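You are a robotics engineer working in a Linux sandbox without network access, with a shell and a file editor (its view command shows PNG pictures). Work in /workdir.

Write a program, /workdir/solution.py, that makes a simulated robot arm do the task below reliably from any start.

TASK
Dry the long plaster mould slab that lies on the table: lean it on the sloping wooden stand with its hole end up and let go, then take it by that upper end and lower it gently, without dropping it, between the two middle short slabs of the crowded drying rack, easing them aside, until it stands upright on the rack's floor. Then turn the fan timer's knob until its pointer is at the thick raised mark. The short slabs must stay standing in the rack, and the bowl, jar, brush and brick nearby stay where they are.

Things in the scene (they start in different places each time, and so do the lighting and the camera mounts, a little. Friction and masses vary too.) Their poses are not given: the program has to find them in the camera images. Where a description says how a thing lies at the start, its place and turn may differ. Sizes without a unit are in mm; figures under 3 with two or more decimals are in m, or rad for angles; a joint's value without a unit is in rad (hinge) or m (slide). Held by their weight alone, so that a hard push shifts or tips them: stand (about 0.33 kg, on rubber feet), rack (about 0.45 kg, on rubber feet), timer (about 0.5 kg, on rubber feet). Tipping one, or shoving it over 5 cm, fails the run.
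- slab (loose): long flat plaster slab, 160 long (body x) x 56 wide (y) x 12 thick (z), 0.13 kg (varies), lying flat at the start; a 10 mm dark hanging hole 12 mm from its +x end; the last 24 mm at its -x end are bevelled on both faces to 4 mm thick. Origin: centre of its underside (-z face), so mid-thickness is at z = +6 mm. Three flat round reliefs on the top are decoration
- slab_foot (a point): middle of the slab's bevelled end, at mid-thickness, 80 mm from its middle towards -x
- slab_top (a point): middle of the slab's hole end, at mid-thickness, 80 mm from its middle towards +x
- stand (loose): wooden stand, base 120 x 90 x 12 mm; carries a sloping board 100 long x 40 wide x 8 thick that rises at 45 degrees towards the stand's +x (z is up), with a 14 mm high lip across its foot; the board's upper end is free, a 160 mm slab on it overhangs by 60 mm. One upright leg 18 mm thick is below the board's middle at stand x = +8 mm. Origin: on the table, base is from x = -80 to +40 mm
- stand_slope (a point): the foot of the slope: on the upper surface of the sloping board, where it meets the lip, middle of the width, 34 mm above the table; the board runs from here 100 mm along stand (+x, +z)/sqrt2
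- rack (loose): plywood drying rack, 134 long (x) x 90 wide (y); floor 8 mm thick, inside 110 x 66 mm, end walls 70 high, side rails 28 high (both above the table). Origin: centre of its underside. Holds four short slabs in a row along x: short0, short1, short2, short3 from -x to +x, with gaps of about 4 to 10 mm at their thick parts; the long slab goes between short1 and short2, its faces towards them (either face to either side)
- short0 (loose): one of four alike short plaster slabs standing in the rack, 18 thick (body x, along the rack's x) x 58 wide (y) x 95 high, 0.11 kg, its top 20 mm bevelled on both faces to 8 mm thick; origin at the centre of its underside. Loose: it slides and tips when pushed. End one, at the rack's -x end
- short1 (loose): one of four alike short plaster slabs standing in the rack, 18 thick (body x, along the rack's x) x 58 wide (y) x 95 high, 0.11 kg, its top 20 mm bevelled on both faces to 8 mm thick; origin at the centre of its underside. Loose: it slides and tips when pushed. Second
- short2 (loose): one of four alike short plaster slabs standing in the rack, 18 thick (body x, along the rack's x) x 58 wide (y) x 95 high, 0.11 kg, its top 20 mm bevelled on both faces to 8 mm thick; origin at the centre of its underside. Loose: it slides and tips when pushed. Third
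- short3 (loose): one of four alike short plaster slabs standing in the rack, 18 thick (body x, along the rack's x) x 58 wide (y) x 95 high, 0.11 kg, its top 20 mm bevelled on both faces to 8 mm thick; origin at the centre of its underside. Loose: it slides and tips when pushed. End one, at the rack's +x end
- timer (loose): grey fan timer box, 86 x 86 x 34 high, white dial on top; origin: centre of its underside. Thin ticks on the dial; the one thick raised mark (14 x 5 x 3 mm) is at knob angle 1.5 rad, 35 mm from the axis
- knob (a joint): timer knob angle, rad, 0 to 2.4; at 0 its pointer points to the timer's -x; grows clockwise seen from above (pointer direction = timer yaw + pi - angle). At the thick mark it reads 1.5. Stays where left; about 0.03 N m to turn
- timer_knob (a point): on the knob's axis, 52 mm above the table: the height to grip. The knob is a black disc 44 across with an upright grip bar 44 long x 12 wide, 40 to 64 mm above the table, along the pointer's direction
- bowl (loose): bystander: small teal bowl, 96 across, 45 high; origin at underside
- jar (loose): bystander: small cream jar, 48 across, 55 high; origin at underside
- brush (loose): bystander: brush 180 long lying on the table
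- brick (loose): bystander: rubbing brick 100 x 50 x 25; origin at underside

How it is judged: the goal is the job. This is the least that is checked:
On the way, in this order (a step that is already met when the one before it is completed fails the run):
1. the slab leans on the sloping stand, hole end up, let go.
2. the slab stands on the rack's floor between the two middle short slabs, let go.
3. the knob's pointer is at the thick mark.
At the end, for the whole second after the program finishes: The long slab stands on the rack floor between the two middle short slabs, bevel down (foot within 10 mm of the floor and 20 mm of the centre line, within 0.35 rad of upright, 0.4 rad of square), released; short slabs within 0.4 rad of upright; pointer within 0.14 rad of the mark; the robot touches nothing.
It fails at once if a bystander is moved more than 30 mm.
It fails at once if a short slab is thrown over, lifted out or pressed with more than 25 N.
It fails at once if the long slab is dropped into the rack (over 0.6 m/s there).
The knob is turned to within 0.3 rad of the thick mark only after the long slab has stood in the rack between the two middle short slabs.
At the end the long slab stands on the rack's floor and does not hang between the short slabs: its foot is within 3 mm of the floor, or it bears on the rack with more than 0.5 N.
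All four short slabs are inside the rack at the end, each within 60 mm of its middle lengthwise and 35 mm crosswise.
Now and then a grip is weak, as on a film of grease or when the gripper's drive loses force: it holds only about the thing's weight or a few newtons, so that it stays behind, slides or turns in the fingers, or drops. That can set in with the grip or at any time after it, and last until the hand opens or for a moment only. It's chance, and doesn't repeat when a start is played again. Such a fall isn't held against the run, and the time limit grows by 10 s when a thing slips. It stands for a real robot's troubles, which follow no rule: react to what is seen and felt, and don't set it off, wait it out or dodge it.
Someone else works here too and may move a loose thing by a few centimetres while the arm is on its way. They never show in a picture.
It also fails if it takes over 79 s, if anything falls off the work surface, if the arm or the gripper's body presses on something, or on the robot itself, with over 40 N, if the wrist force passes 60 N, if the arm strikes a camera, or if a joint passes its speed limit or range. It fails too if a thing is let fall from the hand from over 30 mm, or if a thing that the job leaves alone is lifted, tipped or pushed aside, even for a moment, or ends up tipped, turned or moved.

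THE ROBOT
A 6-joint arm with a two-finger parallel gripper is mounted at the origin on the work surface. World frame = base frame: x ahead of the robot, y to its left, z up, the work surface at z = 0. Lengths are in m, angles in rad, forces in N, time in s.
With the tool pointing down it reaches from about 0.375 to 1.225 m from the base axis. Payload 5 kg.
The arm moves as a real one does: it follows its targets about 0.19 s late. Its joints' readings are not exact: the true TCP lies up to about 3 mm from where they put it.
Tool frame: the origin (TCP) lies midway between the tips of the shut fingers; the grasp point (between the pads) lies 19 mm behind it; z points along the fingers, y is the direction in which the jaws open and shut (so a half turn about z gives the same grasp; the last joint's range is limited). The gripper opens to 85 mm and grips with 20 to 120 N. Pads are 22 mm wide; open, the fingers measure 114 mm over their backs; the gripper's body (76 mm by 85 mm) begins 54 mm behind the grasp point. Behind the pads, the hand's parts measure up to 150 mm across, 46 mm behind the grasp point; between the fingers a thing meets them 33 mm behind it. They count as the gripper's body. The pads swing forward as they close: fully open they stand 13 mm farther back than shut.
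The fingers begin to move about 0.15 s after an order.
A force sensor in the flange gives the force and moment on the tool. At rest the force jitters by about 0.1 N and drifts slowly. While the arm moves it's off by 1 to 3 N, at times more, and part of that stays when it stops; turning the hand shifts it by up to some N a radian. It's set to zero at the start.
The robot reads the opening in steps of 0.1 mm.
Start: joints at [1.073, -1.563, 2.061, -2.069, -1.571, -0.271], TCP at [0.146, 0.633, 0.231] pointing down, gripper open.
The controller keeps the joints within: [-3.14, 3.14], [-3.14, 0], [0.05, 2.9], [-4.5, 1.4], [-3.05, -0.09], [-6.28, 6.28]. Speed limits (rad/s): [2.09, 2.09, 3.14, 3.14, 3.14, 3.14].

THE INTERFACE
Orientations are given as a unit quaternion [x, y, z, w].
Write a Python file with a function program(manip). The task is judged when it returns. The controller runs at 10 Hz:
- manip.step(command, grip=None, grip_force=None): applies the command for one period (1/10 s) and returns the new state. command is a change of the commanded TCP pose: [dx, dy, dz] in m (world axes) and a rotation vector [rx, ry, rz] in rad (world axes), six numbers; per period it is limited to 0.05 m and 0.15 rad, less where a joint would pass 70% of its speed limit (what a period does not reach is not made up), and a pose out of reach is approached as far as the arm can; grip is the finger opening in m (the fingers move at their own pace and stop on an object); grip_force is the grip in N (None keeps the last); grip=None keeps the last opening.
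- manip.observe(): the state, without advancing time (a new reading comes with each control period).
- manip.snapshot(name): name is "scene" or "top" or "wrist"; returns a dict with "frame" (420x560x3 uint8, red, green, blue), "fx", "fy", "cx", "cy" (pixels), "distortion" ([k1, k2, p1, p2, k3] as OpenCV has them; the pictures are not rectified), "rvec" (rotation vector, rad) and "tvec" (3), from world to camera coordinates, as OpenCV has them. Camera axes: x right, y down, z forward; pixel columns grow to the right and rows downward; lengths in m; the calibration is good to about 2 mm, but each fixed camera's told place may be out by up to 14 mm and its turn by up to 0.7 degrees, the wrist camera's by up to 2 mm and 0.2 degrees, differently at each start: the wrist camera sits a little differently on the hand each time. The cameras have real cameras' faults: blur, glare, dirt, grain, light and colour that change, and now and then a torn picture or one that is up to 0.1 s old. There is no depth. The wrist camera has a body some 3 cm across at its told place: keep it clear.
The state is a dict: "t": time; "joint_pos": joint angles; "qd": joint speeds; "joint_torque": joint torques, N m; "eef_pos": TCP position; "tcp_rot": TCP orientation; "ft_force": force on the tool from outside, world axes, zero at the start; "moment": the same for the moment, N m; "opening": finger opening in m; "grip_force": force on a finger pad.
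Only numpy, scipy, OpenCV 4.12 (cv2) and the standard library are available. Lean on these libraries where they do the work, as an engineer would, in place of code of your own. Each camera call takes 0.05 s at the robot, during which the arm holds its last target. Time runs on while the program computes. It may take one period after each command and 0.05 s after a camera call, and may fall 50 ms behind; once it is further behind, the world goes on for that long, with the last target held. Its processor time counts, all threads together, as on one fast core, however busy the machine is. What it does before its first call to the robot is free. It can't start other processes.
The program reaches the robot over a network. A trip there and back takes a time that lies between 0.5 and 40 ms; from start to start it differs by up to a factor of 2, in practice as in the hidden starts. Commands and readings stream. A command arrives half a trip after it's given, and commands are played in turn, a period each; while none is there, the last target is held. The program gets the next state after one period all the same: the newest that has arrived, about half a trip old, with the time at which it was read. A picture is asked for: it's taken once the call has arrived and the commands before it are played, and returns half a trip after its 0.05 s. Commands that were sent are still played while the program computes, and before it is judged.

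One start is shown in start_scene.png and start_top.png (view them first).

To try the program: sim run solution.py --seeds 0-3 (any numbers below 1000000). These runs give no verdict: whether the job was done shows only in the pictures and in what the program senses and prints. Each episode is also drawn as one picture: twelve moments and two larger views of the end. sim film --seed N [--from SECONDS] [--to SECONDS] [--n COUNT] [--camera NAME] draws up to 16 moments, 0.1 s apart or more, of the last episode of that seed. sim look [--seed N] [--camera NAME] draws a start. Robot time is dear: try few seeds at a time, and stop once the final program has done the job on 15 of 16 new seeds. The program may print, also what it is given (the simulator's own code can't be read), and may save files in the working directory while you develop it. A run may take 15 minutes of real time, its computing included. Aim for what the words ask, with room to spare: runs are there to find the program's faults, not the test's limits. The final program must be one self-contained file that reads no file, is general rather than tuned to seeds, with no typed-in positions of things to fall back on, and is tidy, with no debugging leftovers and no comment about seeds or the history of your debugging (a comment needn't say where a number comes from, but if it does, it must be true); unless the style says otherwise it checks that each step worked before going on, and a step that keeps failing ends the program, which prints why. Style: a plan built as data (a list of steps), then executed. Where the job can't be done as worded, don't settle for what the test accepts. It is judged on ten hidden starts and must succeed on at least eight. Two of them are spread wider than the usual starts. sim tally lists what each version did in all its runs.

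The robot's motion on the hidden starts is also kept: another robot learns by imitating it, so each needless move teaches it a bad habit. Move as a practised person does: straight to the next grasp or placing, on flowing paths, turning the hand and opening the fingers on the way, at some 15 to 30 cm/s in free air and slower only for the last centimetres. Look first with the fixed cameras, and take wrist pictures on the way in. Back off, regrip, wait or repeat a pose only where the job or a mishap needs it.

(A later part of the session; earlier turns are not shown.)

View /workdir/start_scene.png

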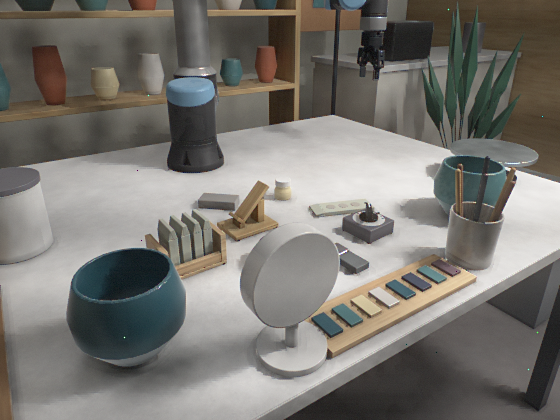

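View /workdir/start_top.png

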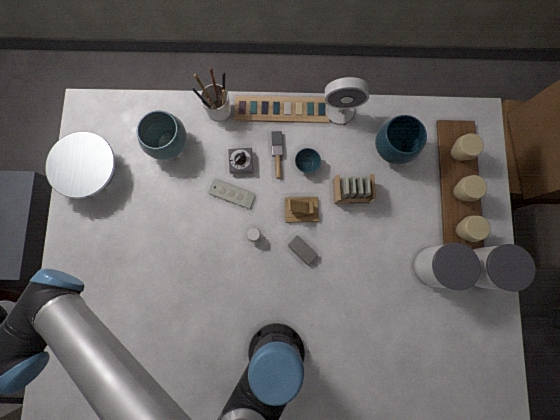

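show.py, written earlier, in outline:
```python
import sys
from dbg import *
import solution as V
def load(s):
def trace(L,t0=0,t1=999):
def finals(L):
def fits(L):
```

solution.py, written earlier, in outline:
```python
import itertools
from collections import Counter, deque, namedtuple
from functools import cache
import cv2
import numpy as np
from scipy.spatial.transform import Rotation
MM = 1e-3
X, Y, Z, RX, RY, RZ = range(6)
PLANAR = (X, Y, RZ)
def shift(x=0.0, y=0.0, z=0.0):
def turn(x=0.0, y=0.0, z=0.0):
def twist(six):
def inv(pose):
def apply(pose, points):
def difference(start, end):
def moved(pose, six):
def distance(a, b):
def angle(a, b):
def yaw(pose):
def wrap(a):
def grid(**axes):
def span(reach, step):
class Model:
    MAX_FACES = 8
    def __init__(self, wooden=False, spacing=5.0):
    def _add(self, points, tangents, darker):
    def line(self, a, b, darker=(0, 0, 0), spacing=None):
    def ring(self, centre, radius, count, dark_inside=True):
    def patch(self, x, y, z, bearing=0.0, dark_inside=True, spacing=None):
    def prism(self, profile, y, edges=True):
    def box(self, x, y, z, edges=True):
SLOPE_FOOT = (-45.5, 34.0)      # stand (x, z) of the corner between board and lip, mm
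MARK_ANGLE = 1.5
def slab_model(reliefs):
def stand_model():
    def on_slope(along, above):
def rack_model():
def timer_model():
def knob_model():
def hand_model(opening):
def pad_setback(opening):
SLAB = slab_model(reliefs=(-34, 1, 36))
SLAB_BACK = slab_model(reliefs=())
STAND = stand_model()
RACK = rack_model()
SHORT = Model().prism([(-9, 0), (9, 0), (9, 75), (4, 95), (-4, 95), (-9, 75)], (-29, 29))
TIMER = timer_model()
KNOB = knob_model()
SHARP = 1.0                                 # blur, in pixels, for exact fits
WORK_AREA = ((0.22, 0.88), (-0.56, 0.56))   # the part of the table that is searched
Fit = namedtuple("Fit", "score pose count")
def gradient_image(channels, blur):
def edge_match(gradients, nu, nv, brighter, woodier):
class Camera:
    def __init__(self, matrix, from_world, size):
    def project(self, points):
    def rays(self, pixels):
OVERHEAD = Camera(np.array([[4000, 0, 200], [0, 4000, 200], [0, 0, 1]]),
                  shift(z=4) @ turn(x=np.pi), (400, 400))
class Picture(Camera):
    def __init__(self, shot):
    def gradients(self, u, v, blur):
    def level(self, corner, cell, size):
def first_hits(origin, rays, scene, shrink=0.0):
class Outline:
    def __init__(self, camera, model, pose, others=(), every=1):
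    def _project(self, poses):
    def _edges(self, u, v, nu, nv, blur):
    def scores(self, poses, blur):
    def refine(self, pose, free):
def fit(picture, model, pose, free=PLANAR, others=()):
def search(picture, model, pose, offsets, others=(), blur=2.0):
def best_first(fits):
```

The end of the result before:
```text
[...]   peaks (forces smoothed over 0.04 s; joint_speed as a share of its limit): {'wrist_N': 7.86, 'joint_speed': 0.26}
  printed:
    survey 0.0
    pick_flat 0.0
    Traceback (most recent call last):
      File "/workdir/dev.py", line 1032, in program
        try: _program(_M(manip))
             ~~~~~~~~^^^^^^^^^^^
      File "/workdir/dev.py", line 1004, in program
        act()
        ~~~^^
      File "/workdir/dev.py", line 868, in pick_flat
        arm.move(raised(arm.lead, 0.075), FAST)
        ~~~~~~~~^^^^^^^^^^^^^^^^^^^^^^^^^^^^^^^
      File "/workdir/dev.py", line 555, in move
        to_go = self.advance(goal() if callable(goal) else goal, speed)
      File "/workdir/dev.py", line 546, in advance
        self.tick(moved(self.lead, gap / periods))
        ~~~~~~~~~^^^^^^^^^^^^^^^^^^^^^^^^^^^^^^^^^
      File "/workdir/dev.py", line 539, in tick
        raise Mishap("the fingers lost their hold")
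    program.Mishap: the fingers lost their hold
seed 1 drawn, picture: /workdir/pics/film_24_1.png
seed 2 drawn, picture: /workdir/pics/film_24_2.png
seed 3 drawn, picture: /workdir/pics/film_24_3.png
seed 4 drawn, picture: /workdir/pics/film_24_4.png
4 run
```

```bash
cd /workdir; python3 show.py 1; python3 -c "
from show import *; trace(load(1),14); trace(load(4),3.6); 
for s in (2,3): fits(load(s))"
```

View /workdir/pics/a.png

```text
 3  1.96 z161 SLAB 0.59 n36 [446.9 262.8   5.5] 1.921
 4  2.22 z147 SLAB 0.87 n94 [457.4 235.   -7.2] 1.906
 5  2.48 z132 SLAB 0.78 n165 [455.9 236.8  -5.9] 1.903
 6  2.95 z106 SLAB 0.70 n154 [454.4 238.8  -4.2] 1.905
 7  3.22 z 81 SLAB 0.71 n154 [454.2 238.7  -3.3] 1.911
 8  3.38 z 63 SLAB 0.72 n153 [454.  238.9  -2.1] 1.912
 9  5.74 z143 SLAB 0.76 n99 [463.6 113.9 140.5] 1.624 | STAND 0.10 n44 [544.2  43.5   1.5] 1.538
10  5.91 z148 SLAB 0.73 n113 [465.   85.8 148.1] 1.581 | STAND 0.77 n69 [557.4  22.2  -6.3] 1.572
11  6.07 z150 SLAB 0.75 n110 [465.2  66.1 150.9] 1.569 | STAND 0.79 n106 [558.   22.2  -7.6] 1.568
12  8.73 z105 SLAB 0.83 n137 [557.7  33.5  91.5] 1.570
13 10.69 z176 STAND 0.70 n221 [556.5  22.7  -5.1] 1.576 | SLAB 0.58 n109 [561.8  33.7  94.3] 1.577
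14 10.96 z167 STAND 0.73 n224 [556.6  22.8  -4.8] 1.567 | SLAB 0.33 n110 [559.6  33.4  95.1] 1.569
15 14.72 z273 SLAB 0.84 n81 [ 516.3 -323.9  232.9] -3.101 | RACK 0.82 n192 [ 538.8 -368.1   -2.6] -1.544 | SHORT 0.62 n129 [ 538.2 -354.3    5.4] -1.544 | SHORT 0.69 n129 [ 538.8 -381.4    5.4] -1.544
16 14.99 z265 SLAB 0.65 n86 [ 515.2 -347.   227.9] -3.099 | RACK 0.81 n207 [ 538.4 -367.8   -1.9] -1.539 | SHORT 0.76 n57 [ 538.2 -354.9    6.1] -1.539 | SHORT 0.72 n130 [ 538.9 -380.9    6.1] -1.539
17 15.26 z254 SLAB 0.68 n82 [ 517.9 -353.7  218.7] -3.102 | RACK 0.83 n213 [ 538.6 -367.7   -1.7] -1.541 | SHORT 0.66 n49 [ 538.1 -354.9    6.3] -1.541 | SHORT 0.72 n130 [ 539.  -380.8    6.3] -1.541
18 15.53 z245 SLAB 0.73 n77 [ 522.5 -359.4  210.8] -3.106 | RACK 0.83 n208 [ 538.5 -367.7   -1.4] -1.541 | SHORT 0.66 n42 [ 537.5 -355.     6.6] -1.541 | SHORT 0.62 n130 [ 538.5 -381.     6.6] -1.541
14.06 [ 538.  -156.   255.1] F [ 0.4  5.9 -2.7] op 11.5 gf 28 v 28 insert/move/advance
14.16 [ 535.7 -183.6  258.4] F [ 1.   7.5 -0.3] op 11.5 gf 28 v 28 insert/move/advance
14.26 [ 533.5 -211.2  261.7] F [-0.6  5.  -0.3] op 11.5 gf 28 v 28 insert/move/advance
14.36 [ 531.2 -238.8  264.9] F [-1.   6.2 -1.8] op 11.5 gf 28 v 28 insert/move/advance
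14.46 [ 528.9 -266.5  268.2] F [-0.3  8.6 -2.9] op 11.5 gf 28 v 28 insert/move/advance
14.56 [ 526.7 -293.9  271.4] F [-0.2  6.7 -2.5] op 11.5 gf 28 v 19 insert/close_in/move/advance
14.66 [ 524.5 -317.3  273.2] F [ 1.1  3.9 -1.2] op 11.5 gf 28 v 10 insert/close_in/move/advance
14.82 [ 522.2 -339.7  271.1] F [ 0.5  4.3 -0.9] op 11.5 gf 28 v 7 insert/close_in/move/advance
14.93 [ 522.4 -344.4  267.7] F [-0.5  5.  -1.1] op 11.5 gf 28 v 7 insert/close_in/move/advance
15.09 [ 524.7 -348.1  260.5] F [-0.1  4.8 -0.8] op 11.5 gf 28 v 7 insert/close_in/move/advance
15.19 [ 527.3 -350.3  257.1] F [-0.3  5.4 -2.3] op 11.5 gf 28 v 7 insert/close_in/move/advance
15.36 [ 532.2 -354.3  251.1] F [ 0.6  5.  -1.2] op 11.5 gf 28 v 7 insert/close_in/move/advance
15.46 [ 535.3 -356.7  247.7] F [-0.2  5.2 -1.1] op 11.5 gf 28 v 8 insert/close_in/move/advance
15.62 [ 540.8 -360.6  241.2] F [-0.7  5.4 -1.9] op 11.5 gf 28 v 6 insert/move/advance
15.72 [ 543.5 -362.4  237.6] F [-0.2  5.6 -1.9] op 11.5 gf 28 v 5 insert/move/advance
15.82 [ 545.9 -363.9  233.4] F [ 0.1  5.8 -2.2] op 11.5 gf 28 v 4 insert/move/advance
15.93 [ 547.3 -364.7  229.1] F [ 0.2  6.  -1.4] op 11.5 gf 28 v 5 insert/touch_down
16.02 [ 547.9 -365.1  224.8] F [-0.4  5.4 -0.9] op 11.5 gf 28 v 5 insert/touch_down
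16.12 [ 548.3 -365.4  219.9] F [-0.   4.9 -1.9] op 11.5 gf 28 v 6 insert/touch_down
16.23 [ 548.4 -365.4  214.5] F [-0.4  5.8 -1.2] op 11.5 gf 28 v 6 insert/touch_down
16.32 [ 548.5 -365.5  208.7] F [ 0.7  6.  -1.2] op 11.5 gf 28 v 6 insert/touch_down
16.43 [ 548.5 -365.5  202.8] F [ 0.7  4.9 -1.2] op 11.5 gf 28 v 6 insert/touch_down
16.52 [ 548.5 -365.5  196.8] F [-0.2  5.6 -1.9] op 11.5 gf 28 v 6 insert/touch_down
16.62 [ 548.5 -365.5  190.8] F [ 0.2  5.6 -0.8] op 11.5 gf 28 v 6 insert/touch_down
16.73 [ 548.5 -365.5  184.8] F [-0.   6.1 -1.3] op 11.5 gf 28 v 6 insert/touch_down
16.82 [ 548.5 -365.5  178.8] F [-0.   5.9 -2. ] op 11.5 gf 28 v 6 insert/touch_down
16.93 [ 548.5 -365.5  172.9] F [ 0.8  5.4 -1. ] op 11.5 gf 28 v 6 insert/touch_down
17.02 [ 548.5 -365.5  166.8] F [ 0.3  5.3 -0.7] op 11.5 gf 28 v 6 insert/touch_down
17.12 [ 548.5 -365.5  160.9] F [-0.   6.1 -1.1] op 11.5 gf 28 v 6 insert/touch_down
17.23 [ 549.5 -367.   157. ] F [-11.7   9.2  59.4] op 11.5 gf 38 v 6 insert/touch_down
 3.74 [538.8 178.7  71. ] F [0.2 1.  0.7] op 73.9 gf 0 v 15 pick_flat/close_in/move/advance
 3.91 [538.4 178.8  55.1] F [-0.6  1.  -0.7] op 73.9 gf 0 v 16 pick_flat/move/advance
 4.01 [538.3 178.9  45. ] F [ 0.   0.3 -0.6] op 73.9 gf 0 v 13 pick_flat/move/advance
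 4.11 [537.9 179.   32.9] F [-0.   0.8 -0.6] op 73.9 gf 0 v 10 pick_flat/move/advance
 4.21 [537.6 179.   21.6] F [ 1.   0.7 -0.4] op 73.9 gf 0 v 6 pick_flat/move/advance
 4.31 [537.4 179.   12.7] F [-0.1  0.2 -0.8] op 73.9 gf 0 v 4 pick_flat/settle
 4.41 [537.3 179.    6.5] F [-0.3  0.8  0.3] op 73.9 gf 0 v 2 pick_flat/settle
 4.51 [537.2 179.    2.5] F [ 0.9  1.1 -0.5] op 73.9 gf 0 v 0 pick_flat/settle
 4.61 [537.2 179.    0.5] F [0.4 1.1 0.2] op 73.9 gf 0 v 0 pick_flat/settle
 4.71 [537.3 179.   -0.2] F [0.4 1.2 0.2] op 73.9 gf 0 v 0 pick_flat/close
 4.81 [537.3 179.   -0.5] F [0.3 0.8 0.2] op 70.5 gf 0 v 0 pick_flat/close
 4.91 [537.3 179.   -0.5] F [-0.9  2.3  0.1] op 56.2 gf 0 v 0 pick_flat/close
 5.01 [537.6 179.   -0.3] F [-1.5  1.6  6.2] op 55.2 gf 26 v 0 pick_flat/close
 5.11 [537.6 179.   -0.4] F [0.1 1.4 1.2] op 55.0 gf 27 v 0 pick_flat/close
 5.21 [537.4 179.   -0.4] F [ 0.5  1.3 -0.6] op 55.8 gf 8 v 5 pick_flat/move/advance
 5.31 [537.2 179.    1.7] F [ 0.6  0.9 -1. ] op 55.8 gf 4 v 13 pick_flat/move/advance
 5.41 [537.1 178.9   9. ] F [ 0.   1.3 -2. ] op 52.2 gf 0 v 22 pick_flat/move/advance
 5.51 [537.3 179.   23.2] F [ 0.2  1.3 -1.5] op 36.8 gf 0 v 25 pick_flat/move/advance
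 3  2.48 z151 SLAB 0.81 n99 [508.  167.7   1.4] 1.148
 4  2.74 z140 SLAB 0.81 n95 [507.7 166.8   0.7] 1.146
 5  3.01 z128 SLAB 0.83 n134 [523.5 158.1   2. ] 1.138
 6  3.48 z105 SLAB 0.79 n180 [523.3 157.2  -0.9] 1.140
 7  3.74 z 81 SLAB 0.78 n154 [523.2 157.5  -0.2] 1.155
 8  3.91 z 63 SLAB 0.78 n153 [523.1 157.5   0.2] 1.156
 9  6.17 z142 SLAB 0.76 n99 [499.1  63.4 138.2] 1.394 | STAND 0.23 n50 [562.  -16.3   1.4] 1.422
10  6.34 z148 SLAB 0.77 n103 [492.9  36.  145.6] 1.433 | STAND 0.87 n59 [551.6 -17.9  -7.7] 1.445
11  6.50 z151 SLAB 0.78 n109 [489.5  17.8 148.9] 1.444 | STAND 0.89 n75 [551.8 -17.6  -7.6] 1.447
12  9.07 z108 SLAB 0.83 n137 [552.6  -5.8  88. ] 1.445
13 11.03 z173 STAND 0.76 n186 [551.  -16.3  -6.3] 1.453 | SLAB 0.71 n109 [554.7  -7.3  91.6] 1.451
14 11.29 z163 STAND 0.78 n230 [550.8 -16.1  -6. ] 1.446 | SLAB 0.59 n110 [554.1  -7.1  92. ] 1.444
15 14.55 z271 SLAB 0.79 n87 [ 562.4 -214.3  227.6] 2.933 | RACK 0.82 n216 [ 558.7 -234.8   -2.8] 1.367 | SHORT 0.63 n129 [ 555.2 -246.3    5.2] 1.367 | SHORT 0.48 n75 [ 560.6 -221.9    5.2] 1.367
16 14.82 z263 SLAB 0.86 n82 [ 565.4 -235.6  217.1] 2.925 | RACK 0.83 n214 [ 558.5 -234.8   -1.6] 1.364 | SHORT 0.57 n93 [ 555.2 -245.5    6.4] 1.364 | SHORT 0.50 n83 [ 560.  -222.9    6.4] 1.364
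17 14.98 z255 SLAB 0.87 n82 [ 564.1 -236.1  208.4] 2.928 | RACK 0.83 n212 [ 558.4 -234.8   -1.6] 1.363 | SHORT 0.52 n93 [ 555.  -245.5    6.4] 1.363 | SHORT 0.60 n81 [ 559.8 -223.3    6.4] 1.363
18 18.75 z177 SLAB 0.95 n63 [ 558.6 -234.1   85. ] 2.933
19 19.82 z185 TIMER 0.69 n175 [639.8 135.1  -7.2] 0.278 | KNOB 0.63 n107 [639.8 135.1  -7.2] 2.694
20 20.08 z178 TIMER 0.77 n205 [638.7 132.3  -4.8] 0.264 | KNOB 0.64 n106 [638.7 132.3  -4.8] 2.832
21 20.55 z161 TIMER 0.85 n182 [638.5 130.2  -5. ] 0.263 | KNOB 0.73 n107 [638.5 130.2  -5. ] 2.826
22 20.81 z136 TIMER 0.88 n183 [637.8 130.   -3.4] 0.265 | KNOB 0.81 n107 [637.8 130.   -3.4] 2.829
23 20.98 z117 TIMER 0.86 n181 [637.8 129.9  -3.3] 0.264 | KNOB 0.82 n107 [637.8 129.9  -3.3] 2.827
24 24.43 z 73 TIMER 0.86 n152 [638.4 130.3  -3.1] 0.248 | KNOB 0.79 n107 [638.4 130.3  -3.1] 1.906
25 24.60 z 90 TIMER 0.84 n160 [638.5 130.4  -3. ] 0.247 | KNOB 0.81 n107 [638.5 130.4  -3. ] 1.908
 3  2.39 z152 SLAB 0.00 n7 [499.9 164.2   6. ] 1.718
 4  2.66 z139 SLAB 0.87 n141 [486.5 192.9   0.6] 1.708
 5  3.12 z109 SLAB 0.87 n156 [485.9 192.2   0.1] 1.705
 6  3.38 z 81 SLAB 0.84 n154 [485.6 192.5   0.5] 1.715
 7  3.55 z 64 SLAB 0.84 n153 [485.5 192.6   1.2] 1.716
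 8  5.91 z143 SLAB 0.83 n99 [454.6  51.1 142.1] 1.555 | STAND 0.32 n29 [518.5 -29.    1.3] 1.538
 9  6.08 z148 SLAB 0.85 n108 [449.2  21.  149.9] 1.534 | STAND 0.84 n76 [521.  -17.5  -4.6] 1.525
10  6.24 z150 SLAB 0.85 n102 [446.7   1.1 152.3] 1.527 | STAND 0.82 n108 [520.5 -17.1  -3.2] 1.525
11  9.00 z106 SLAB 0.89 n135 [520.9  -8.2  91.9] 1.525
12 10.97 z177 STAND 0.74 n217 [518.7 -14.5   1. ] 1.536 | SLAB 0.67 n109 [522.4  -4.7  95.1] 1.536
13 11.13 z171 STAND 0.68 n224 [518.8 -16.6  -4. ] 1.530 | SLAB 0.59 n110 [525.4  -7.8  90.9] 1.531
14 11.30 z165 STAND 0.69 n222 [519.  -16.7  -4.1] 1.525 | SLAB 0.60 n110 [525.9  -8.   90.9] 1.526
15 15.07 z272 SLAB 0.81 n86 [ 521.8 -339.5  231.9] -3.128 | RACK 0.81 n213 [ 526.  -353.4   -3.4] -1.558 | SHORT 0.59 n56 [ 522.7 -341.2    4.6] -1.558 | SHORT 0.63 n130 [ 525.  -366.4    4.6] -1.558
16 15.32 z264 SLAB 0.88 n87 [ 523.1 -362.1  220.8] -3.125 | RACK 0.80 n215 [ 526.  -353.1   -2.7] -1.555 | SHORT 0.75 n93 [ 522.7 -341.6    5.3] -1.555 | SHORT 0.69 n80 [ 524.8 -366.6    5.3] -1.555
17 15.59 z252 SLAB 0.89 n86 [ 523.5 -360.7  212. ] -3.125 | RACK 0.79 n215 [ 525.7 -353.1   -2. ] -1.555 | SHORT 0.75 n91 [ 522.6 -341.6    6. ] -1.555 | SHORT 0.69 n79 [ 524.7 -366.4    6. ] -1.555
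18 17.96 z136 SLAB 0.85 n45 [ 527.7 -352.5   87.8] -3.126
19 18.82 z176 SLAB 0.85 n80 [ 527.  -352.    85.1] -3.126
20 20.48 z179 TIMER 0.79 n129 [669.6 190.6  -4.1] -0.299 | KNOB 0.79 n40 [669.6 190.6  -4.1] 2.322
21 20.75 z175 TIMER 0.80 n205 [668.8 189.6  -3.4] -0.299 | KNOB 0.74 n100 [668.8 189.6  -3.4] 2.192
22 21.21 z162 TIMER 0.86 n182 [668.3 186.2  -3.4] -0.295 | KNOB 0.75 n107 [668.3 186.2  -3.4] 2.320
23 21.48 z135 TIMER 0.87 n205 [667.9 185.5  -2. ] -0.279 | KNOB 0.80 n108 [667.9 185.5  -2. ] 2.281
24 21.63 z118 TIMER 0.86 n185 [667.8 185.6  -2.1] -0.285 | KNOB 0.80 n100 [667.8 185.6  -2.1] 2.286
25 25.10 z 74 TIMER 0.78 n152 [668.1 185.5  -2.5] -0.296 | KNOB 0.78 n107 [668.1 185.5  -2.5] 1.353
26 25.27 z 90 TIMER 0.78 n160 [668.1 185.5  -2.6] -0.295 | KNOB 0.81 n107 [668.1 185.5  -2.6] 1.357
```

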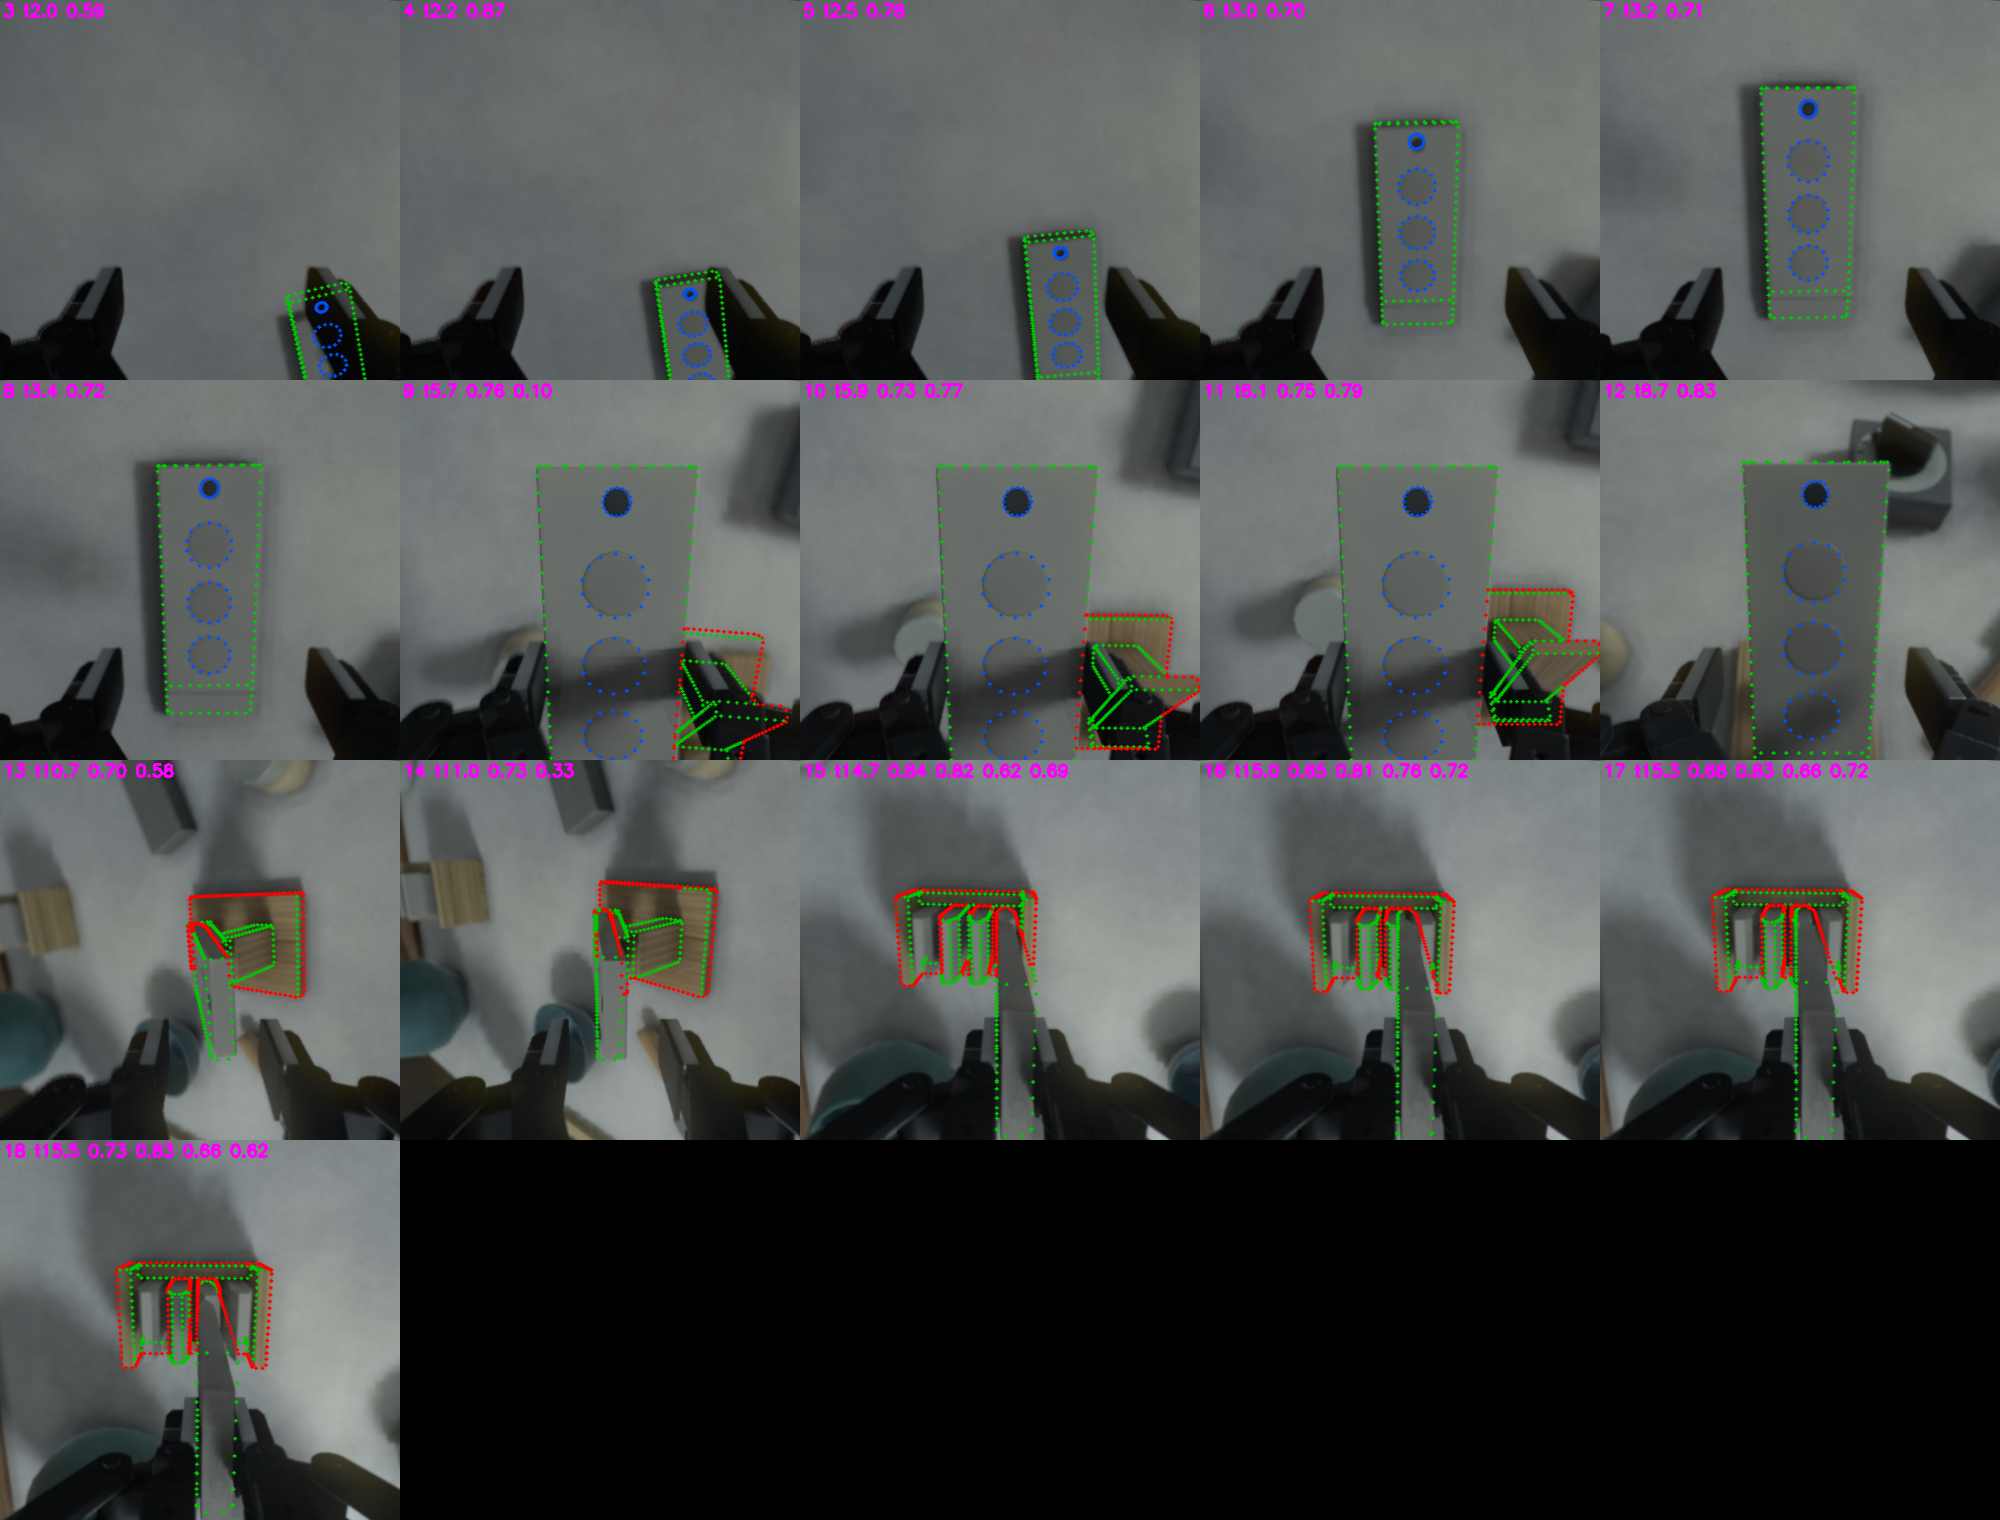

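```bash
cd /workdir; cat > t6.py <<'E'
from show import *
from solution import *
ims=[]
for s,(i0,i1,i2) in ((0,(None,15,17)),(1,(12,14,17)),(2,(12,14,17)),(3,(11,14,17))):
    L=load(s); F=finals(L); mount=inv(tool(L['shots'][0][2]))@Picture(L['shots'][0][1]).pose
    st=[T for n,sc,T,c in F[i1] if n=='STAND'][0]
    p=L['shots'][i1][1]; ims.append(overlay(V,p,[(SLAB,st@LEANING)],zoom=3,size=(160,250),centre=(295,220)))
    p=L['shots'][i2][1]; tl=Picture(p).pose@inv(mount)
    for g in either_way(END_GRIP):
        T=tl@inv(g)
        if (T[:3,2]@[0,1,0])<0: ims.append(overlay(V,p,[(SLAB,T)],[(hand_model(.011),tl)],zoom=3,size=(160,250),centre=(295,240)))
    if i0:
        st0=[T for n,sc,T,c in F[i0-1] if n=='STAND'][0]; print(s,(inv(st0@LEANING)@F[i0][0][2])[:3,3]*1000, mount[:3,3]*1000)
sheet(ims,4,'pics/a.png')
E
python3 t6.py
```

View /workdir/pics/a.png

```text
1 [ 6.19456328  0.29909639 -0.09635366] [  74.73029932   -8.07946291 -144.40200366]
2 [ 4.06440171  0.64621069 -3.02266714] [  74.7314585    -8.07403421 -144.40128855]
3 [ 1.68676277 -0.03393222 -1.28268844] [  74.72926785   -8.08336465 -144.39985635]
```

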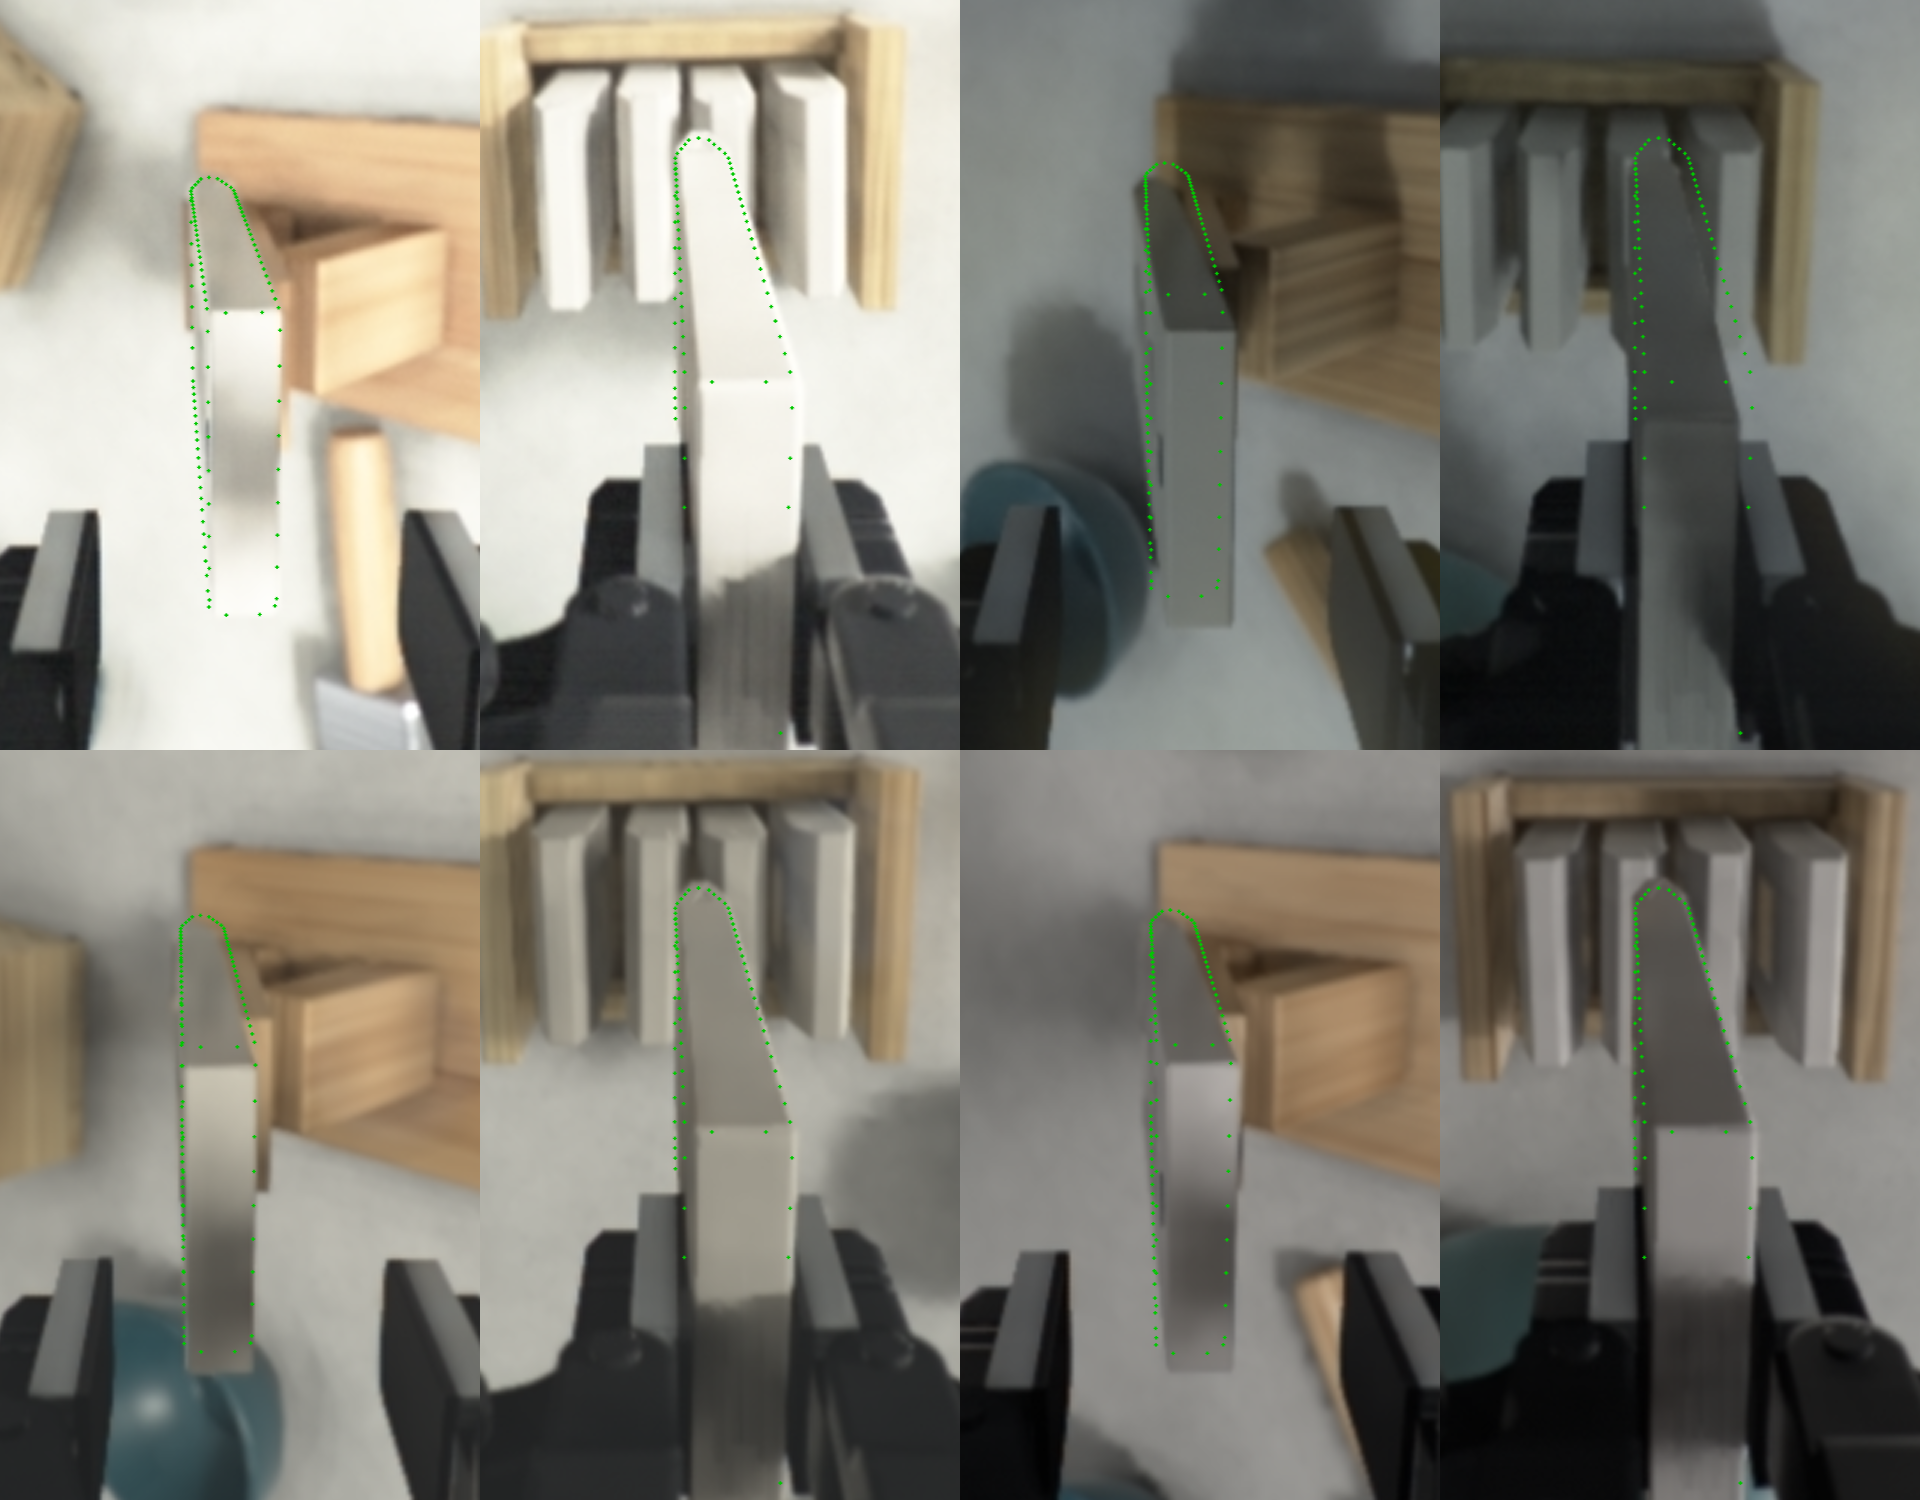

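```bash
cd /workdir; cat > t7.py <<'E'
from show import *
from solution import *
for s in (0,1,2,3):
    L=load(s); F=finals(L); mount=inv(tool(L['shots'][0][2]))@Picture(L['shots'][0][1]).pose
    S=[r for r,*_ in L['states']]; ts=np.array([r['t'] for r in S])
    for name in ('SLAB','STAND','TIMER'):
      for i,d in F.items():
        t=L['shots'][i][2]['t']
        for n,sc,T,c in d:
            if n==name and sc>.65 and c>55 and T[2,3]<.02:
                k=np.searchsorted(ts,t)-1
                v=difference(tool(S[k-1]),tool(S[k]))/(ts[k]-ts[k-1]); tl=Picture(L['shots'][i][1]).pose@inv(mount)
                d0=difference(tool(S[k]),tl)[:3]
                o=[(moved(tl,-v*lag)@inv(tl)@T)[:3,3]*1000 for lag in (0,.015,.03)]
                print(s,n,i,'v',(v[:3]*1000).round(0),'dt %.3f'%(d0@v[:3]/(v[:3]@v[:3])),*[x.round(1) for x in o])
E
python3 t7.py
```

```text
0 SLAB 5 v [ 170. -190.  -60.] dt 0.017 [453.2 269.7   4.9] [450.7 272.6   5.8] [448.3 275.5   6.7]
0 SLAB 6 v [ 157. -191.  -60.] dt 0.017 [453.2 268.    5.1] [450.8 270.8   6. ] [448.5 273.7   6.9]
0 SLAB 7 v [ 130. -168.  -70.] dt 0.015 [453.2 265.8   3.1] [451.2 268.3   4.1] [449.3 270.9   5.2]
0 SLAB 8 v [ 27. -35. -89.] dt 0.018 [453.4 265.7   1.1] [453.  266.2   2.4] [452.6 266.7   3.7]
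0 SLAB 9 v [   5.  -13. -107.] dt 0.013 [453.4 265.6   1.4] [453.3 265.8   3. ] [453.2 266.    4.6]
0 STAND 11 v [  35. -109.   15.] dt 0.017 [501.4  -3.7  -5.3] [500.8  -2.   -5.5] [500.1  -0.3  -5.7]
0 STAND 12 v [  23. -100.   12.] dt 0.012 [501.7  -3.3  -4.3] [501.3  -1.7  -4.4] [500.9  -0.2  -4.6]
0 STAND 14 v [-13.  54. -45.] dt 0.014 [502.6  -0.5  -2.8] [501.4   0.   -2.8] [500.3   0.6  -2.8]
0 STAND 15 v [ -9.  20. -37.] dt 0.008 [502.7  -0.6  -3.2] [502.   -0.1  -3.1] [501.3   0.4  -3. ]
0 TIMER 18 v [ 79. 235. -37.] dt 0.014 [661.1 203.1  -4.9] [659.9 199.6  -4.3] [658.8 196.1  -3.8]
0 TIMER 19 v [ 13.  46. -88.] dt 0.018 [660.5 202.7  -2.7] [660.3 202.1  -1.3] [660.1 201.4  -0. ]
0 TIMER 20 v [  -6.   12. -113.] dt 0.013 [660.5 202.9  -2.4] [660.6 202.7  -0.7] [660.7 202.5   1. ]
0 TIMER 21 v [-1.  0. 46.] dt 0.009 [661.3 203.3  -2. ] [661.3 203.3  -2.7] [661.3 203.3  -3.3]
1 SLAB 4 v [ 130. -162.  -53.] dt 0.009 [457.4 235.   -7.2] [454.9 237.   -6.4] [452.3 238.9  -5.6]
1 SLAB 5 v [ 130. -164.  -51.] dt 0.009 [455.9 236.8  -5.9] [453.6 239.   -5.1] [451.3 241.2  -4.4]
1 SLAB 6 v [ 129. -175.  -67.] dt 0.007 [454.4 238.8  -4.2] [452.4 241.4  -3.2] [450.4 244.   -2.2]
1 SLAB 7 v [ 24. -32. -96.] dt 0.009 [454.2 238.7  -3.3] [453.8 239.2  -1.8] [453.4 239.7  -0.4]
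1 SLAB 8 v [   3.   -7. -113.] dt 0.007 [454.  238.9  -2.1] [454.  239.   -0.4] [454.  239.1   1.3]
1 STAND 10 v [   9. -181.   49.] dt 0.006 [557.4  22.2  -6.3] [557.6  25.1  -6.9] [557.8  28.   -7.6]
1 STAND 11 v [   2. -120.   19.] dt 0.006 [558.   22.2  -7.6] [558.   24.2  -7.9] [558.1  26.1  -8.2]
1 STAND 13 v [  0.  53. -47.] dt 0.007 [556.5  22.7  -5.1] [555.5  23.5  -5.1] [554.4  24.4  -5.2]
1 STAND 14 v [ -0. -20. -34.] dt 0.010 [556.6  22.8  -4.8] [556.3  23.4  -4.4] [556.1  24.   -4. ]
2 SLAB 3 v [ 177. -217.  -58.] dt 0.008 [508.  167.7   1.4] [505.6 171.1   2.3] [503.3 174.6   3.1]
2 SLAB 4 v [ 130. -164.  -43.] dt 0.009 [507.7 166.8   0.7] [505.9 169.4   1.4] [504.1 171.9   2. ]
2 SLAB 5 v [ 123. -171.  -43.] dt 0.009 [523.5 158.1   2. ] [521.8 160.7   2.7] [520.  163.3   3.3]
2 SLAB 6 v [ 127. -146.  -53.] dt 0.007 [523.3 157.2  -0.9] [521.4 159.4  -0.1] [519.5 161.6   0.7]
2 SLAB 7 v [ 25. -26. -93.] dt 0.010 [523.2 157.5  -0.2] [522.8 157.9   1.2] [522.4 158.3   2.6]
2 SLAB 8 v [   4.   -8. -112.] dt 0.007 [523.1 157.5   0.2] [523.  157.6   1.9] [522.9 157.7   3.5]
2 STAND 10 v [ -40. -165.   57.] dt 0.006 [551.6 -17.9  -7.7] [551.9 -15.9  -8.5] [552.2 -13.8  -9.3]
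2 STAND 11 v [ -22. -111.   21.] dt 0.006 [551.8 -17.6  -7.6] [552.  -16.   -7.9] [552.3 -14.4  -8.2]
2 STAND 13 v [  7.  53. -46.] dt 0.007 [551.  -16.3  -6.3] [550.  -15.4  -6.4] [549.1 -14.4  -6.5]
2 STAND 14 v [  1. -21. -33.] dt 0.011 [550.8 -16.1  -6. ] [550.6 -15.5  -5.6] [550.3 -14.8  -5.3]
2 TIMER 19 v [ 63. 261. -30.] dt 0.008 [639.8 135.1  -7.2] [638.5 131.2  -6.8] [637.3 127.3  -6.3]
2 TIMER 20 v [ 44. 197. -22.] dt 0.009 [638.7 132.3  -4.8] [637.8 129.4  -4.5] [636.9 126.5  -4.1]
2 TIMER 21 v [ 31. 207. -48.] dt 0.007 [638.5 130.2  -5. ] [638.  127.1  -4.2] [637.6 124.   -3.5]
2 TIMER 22 v [  7.  38. -99.] dt 0.009 [637.8 130.   -3.4] [637.7 129.4  -1.9] [637.6 128.9  -0.5]
2 TIMER 23 v [  -1.    8. -121.] dt 0.007 [637.8 129.9  -3.3] [637.8 129.8  -1.5] [637.8 129.7   0.3]
2 TIMER 24 v [  1.  -0. 107.] dt 0.010 [638.4 130.3  -3.1] [638.4 130.3  -4.7] [638.4 130.3  -6.3]
2 TIMER 25 v [  2.   0. 119.] dt 0.006 [638.5 130.4  -3. ] [638.4 130.4  -4.8] [638.4 130.4  -6.5]
3 SLAB 4 v [ 130. -171.  -45.] dt 0.009 [486.5 192.9   0.6] [484.4 195.3   1.2] [482.2 197.7   1.9]
3 SLAB 5 v [ 144. -159.  -86.] dt 0.007 [485.9 192.2   0.1] [483.7 194.5   1.4] [481.4 196.9   2.7]
3 SLAB 6 v [  31.  -33. -104.] dt 0.009 [485.6 192.5   0.5] [485.2 193.    2. ] [484.7 193.5   3.6]
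3 SLAB 7 v [   5.  -10. -115.] dt 0.007 [485.5 192.6   1.2] [485.5 192.7   2.9] [485.4 192.9   4.6]
3 STAND 9 v [ -36. -194.   49.] dt 0.006 [521.  -17.5  -4.6] [521.7 -14.6  -5.3] [522.3 -11.7  -6. ]
3 STAND 10 v [ -16. -122.   16.] dt 0.006 [520.5 -17.1  -3.2] [520.7 -15.1  -3.5] [521.  -13.2  -3.7]
3 STAND 12 v [  3.  53. -47.] dt 0.007 [518.7 -14.5   1. ] [517.8 -13.7   1. ] [516.8 -12.9   1. ]
3 STAND 13 v [ -1.  16. -40.] dt 0.005 [518.8 -16.6  -4. ] [518.3 -16.   -3.9] [517.7 -15.3  -3.7]
3 STAND 14 v [  1. -22. -34.] dt 0.008 [519.  -16.7  -4.1] [518.8 -16.1  -3.7] [518.6 -15.6  -3.3]
3 TIMER 20 v [ 70. 266. -21.] dt 0.008 [669.6 190.6  -4.1] [667.3 187.   -3.8] [664.9 183.3  -3.5]
3 TIMER 21 v [ 53. 203. -16.] dt 0.009 [668.8 189.6  -3.4] [667.4 186.7  -3.2] [666.  183.8  -2.9]
3 TIMER 22 v [ 56. 232. -41.] dt 0.007 [668.3 186.2  -3.4] [667.2 182.8  -2.8] [666.1 179.3  -2.1]
3 TIMER 23 v [  12.   46. -100.] dt 0.009 [667.9 185.5  -2. ] [667.7 184.8  -0.5] [667.5 184.1   1. ]
3 TIMER 24 v [   0.    9. -120.] dt 0.007 [667.8 185.6  -2.1] [667.8 185.5  -0.3] [667.8 185.3   1.5]
3 TIMER 25 v [  1.   0. 107.] dt 0.010 [668.1 185.5  -2.5] [668.1 185.5  -4.1] [668.1 185.5  -5.7]
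3 TIMER 26 v [  2.   0. 116.] dt 0.006 [668.1 185.5  -2.6] [668.  185.5  -4.4] [668.  185.5  -6.1]
```

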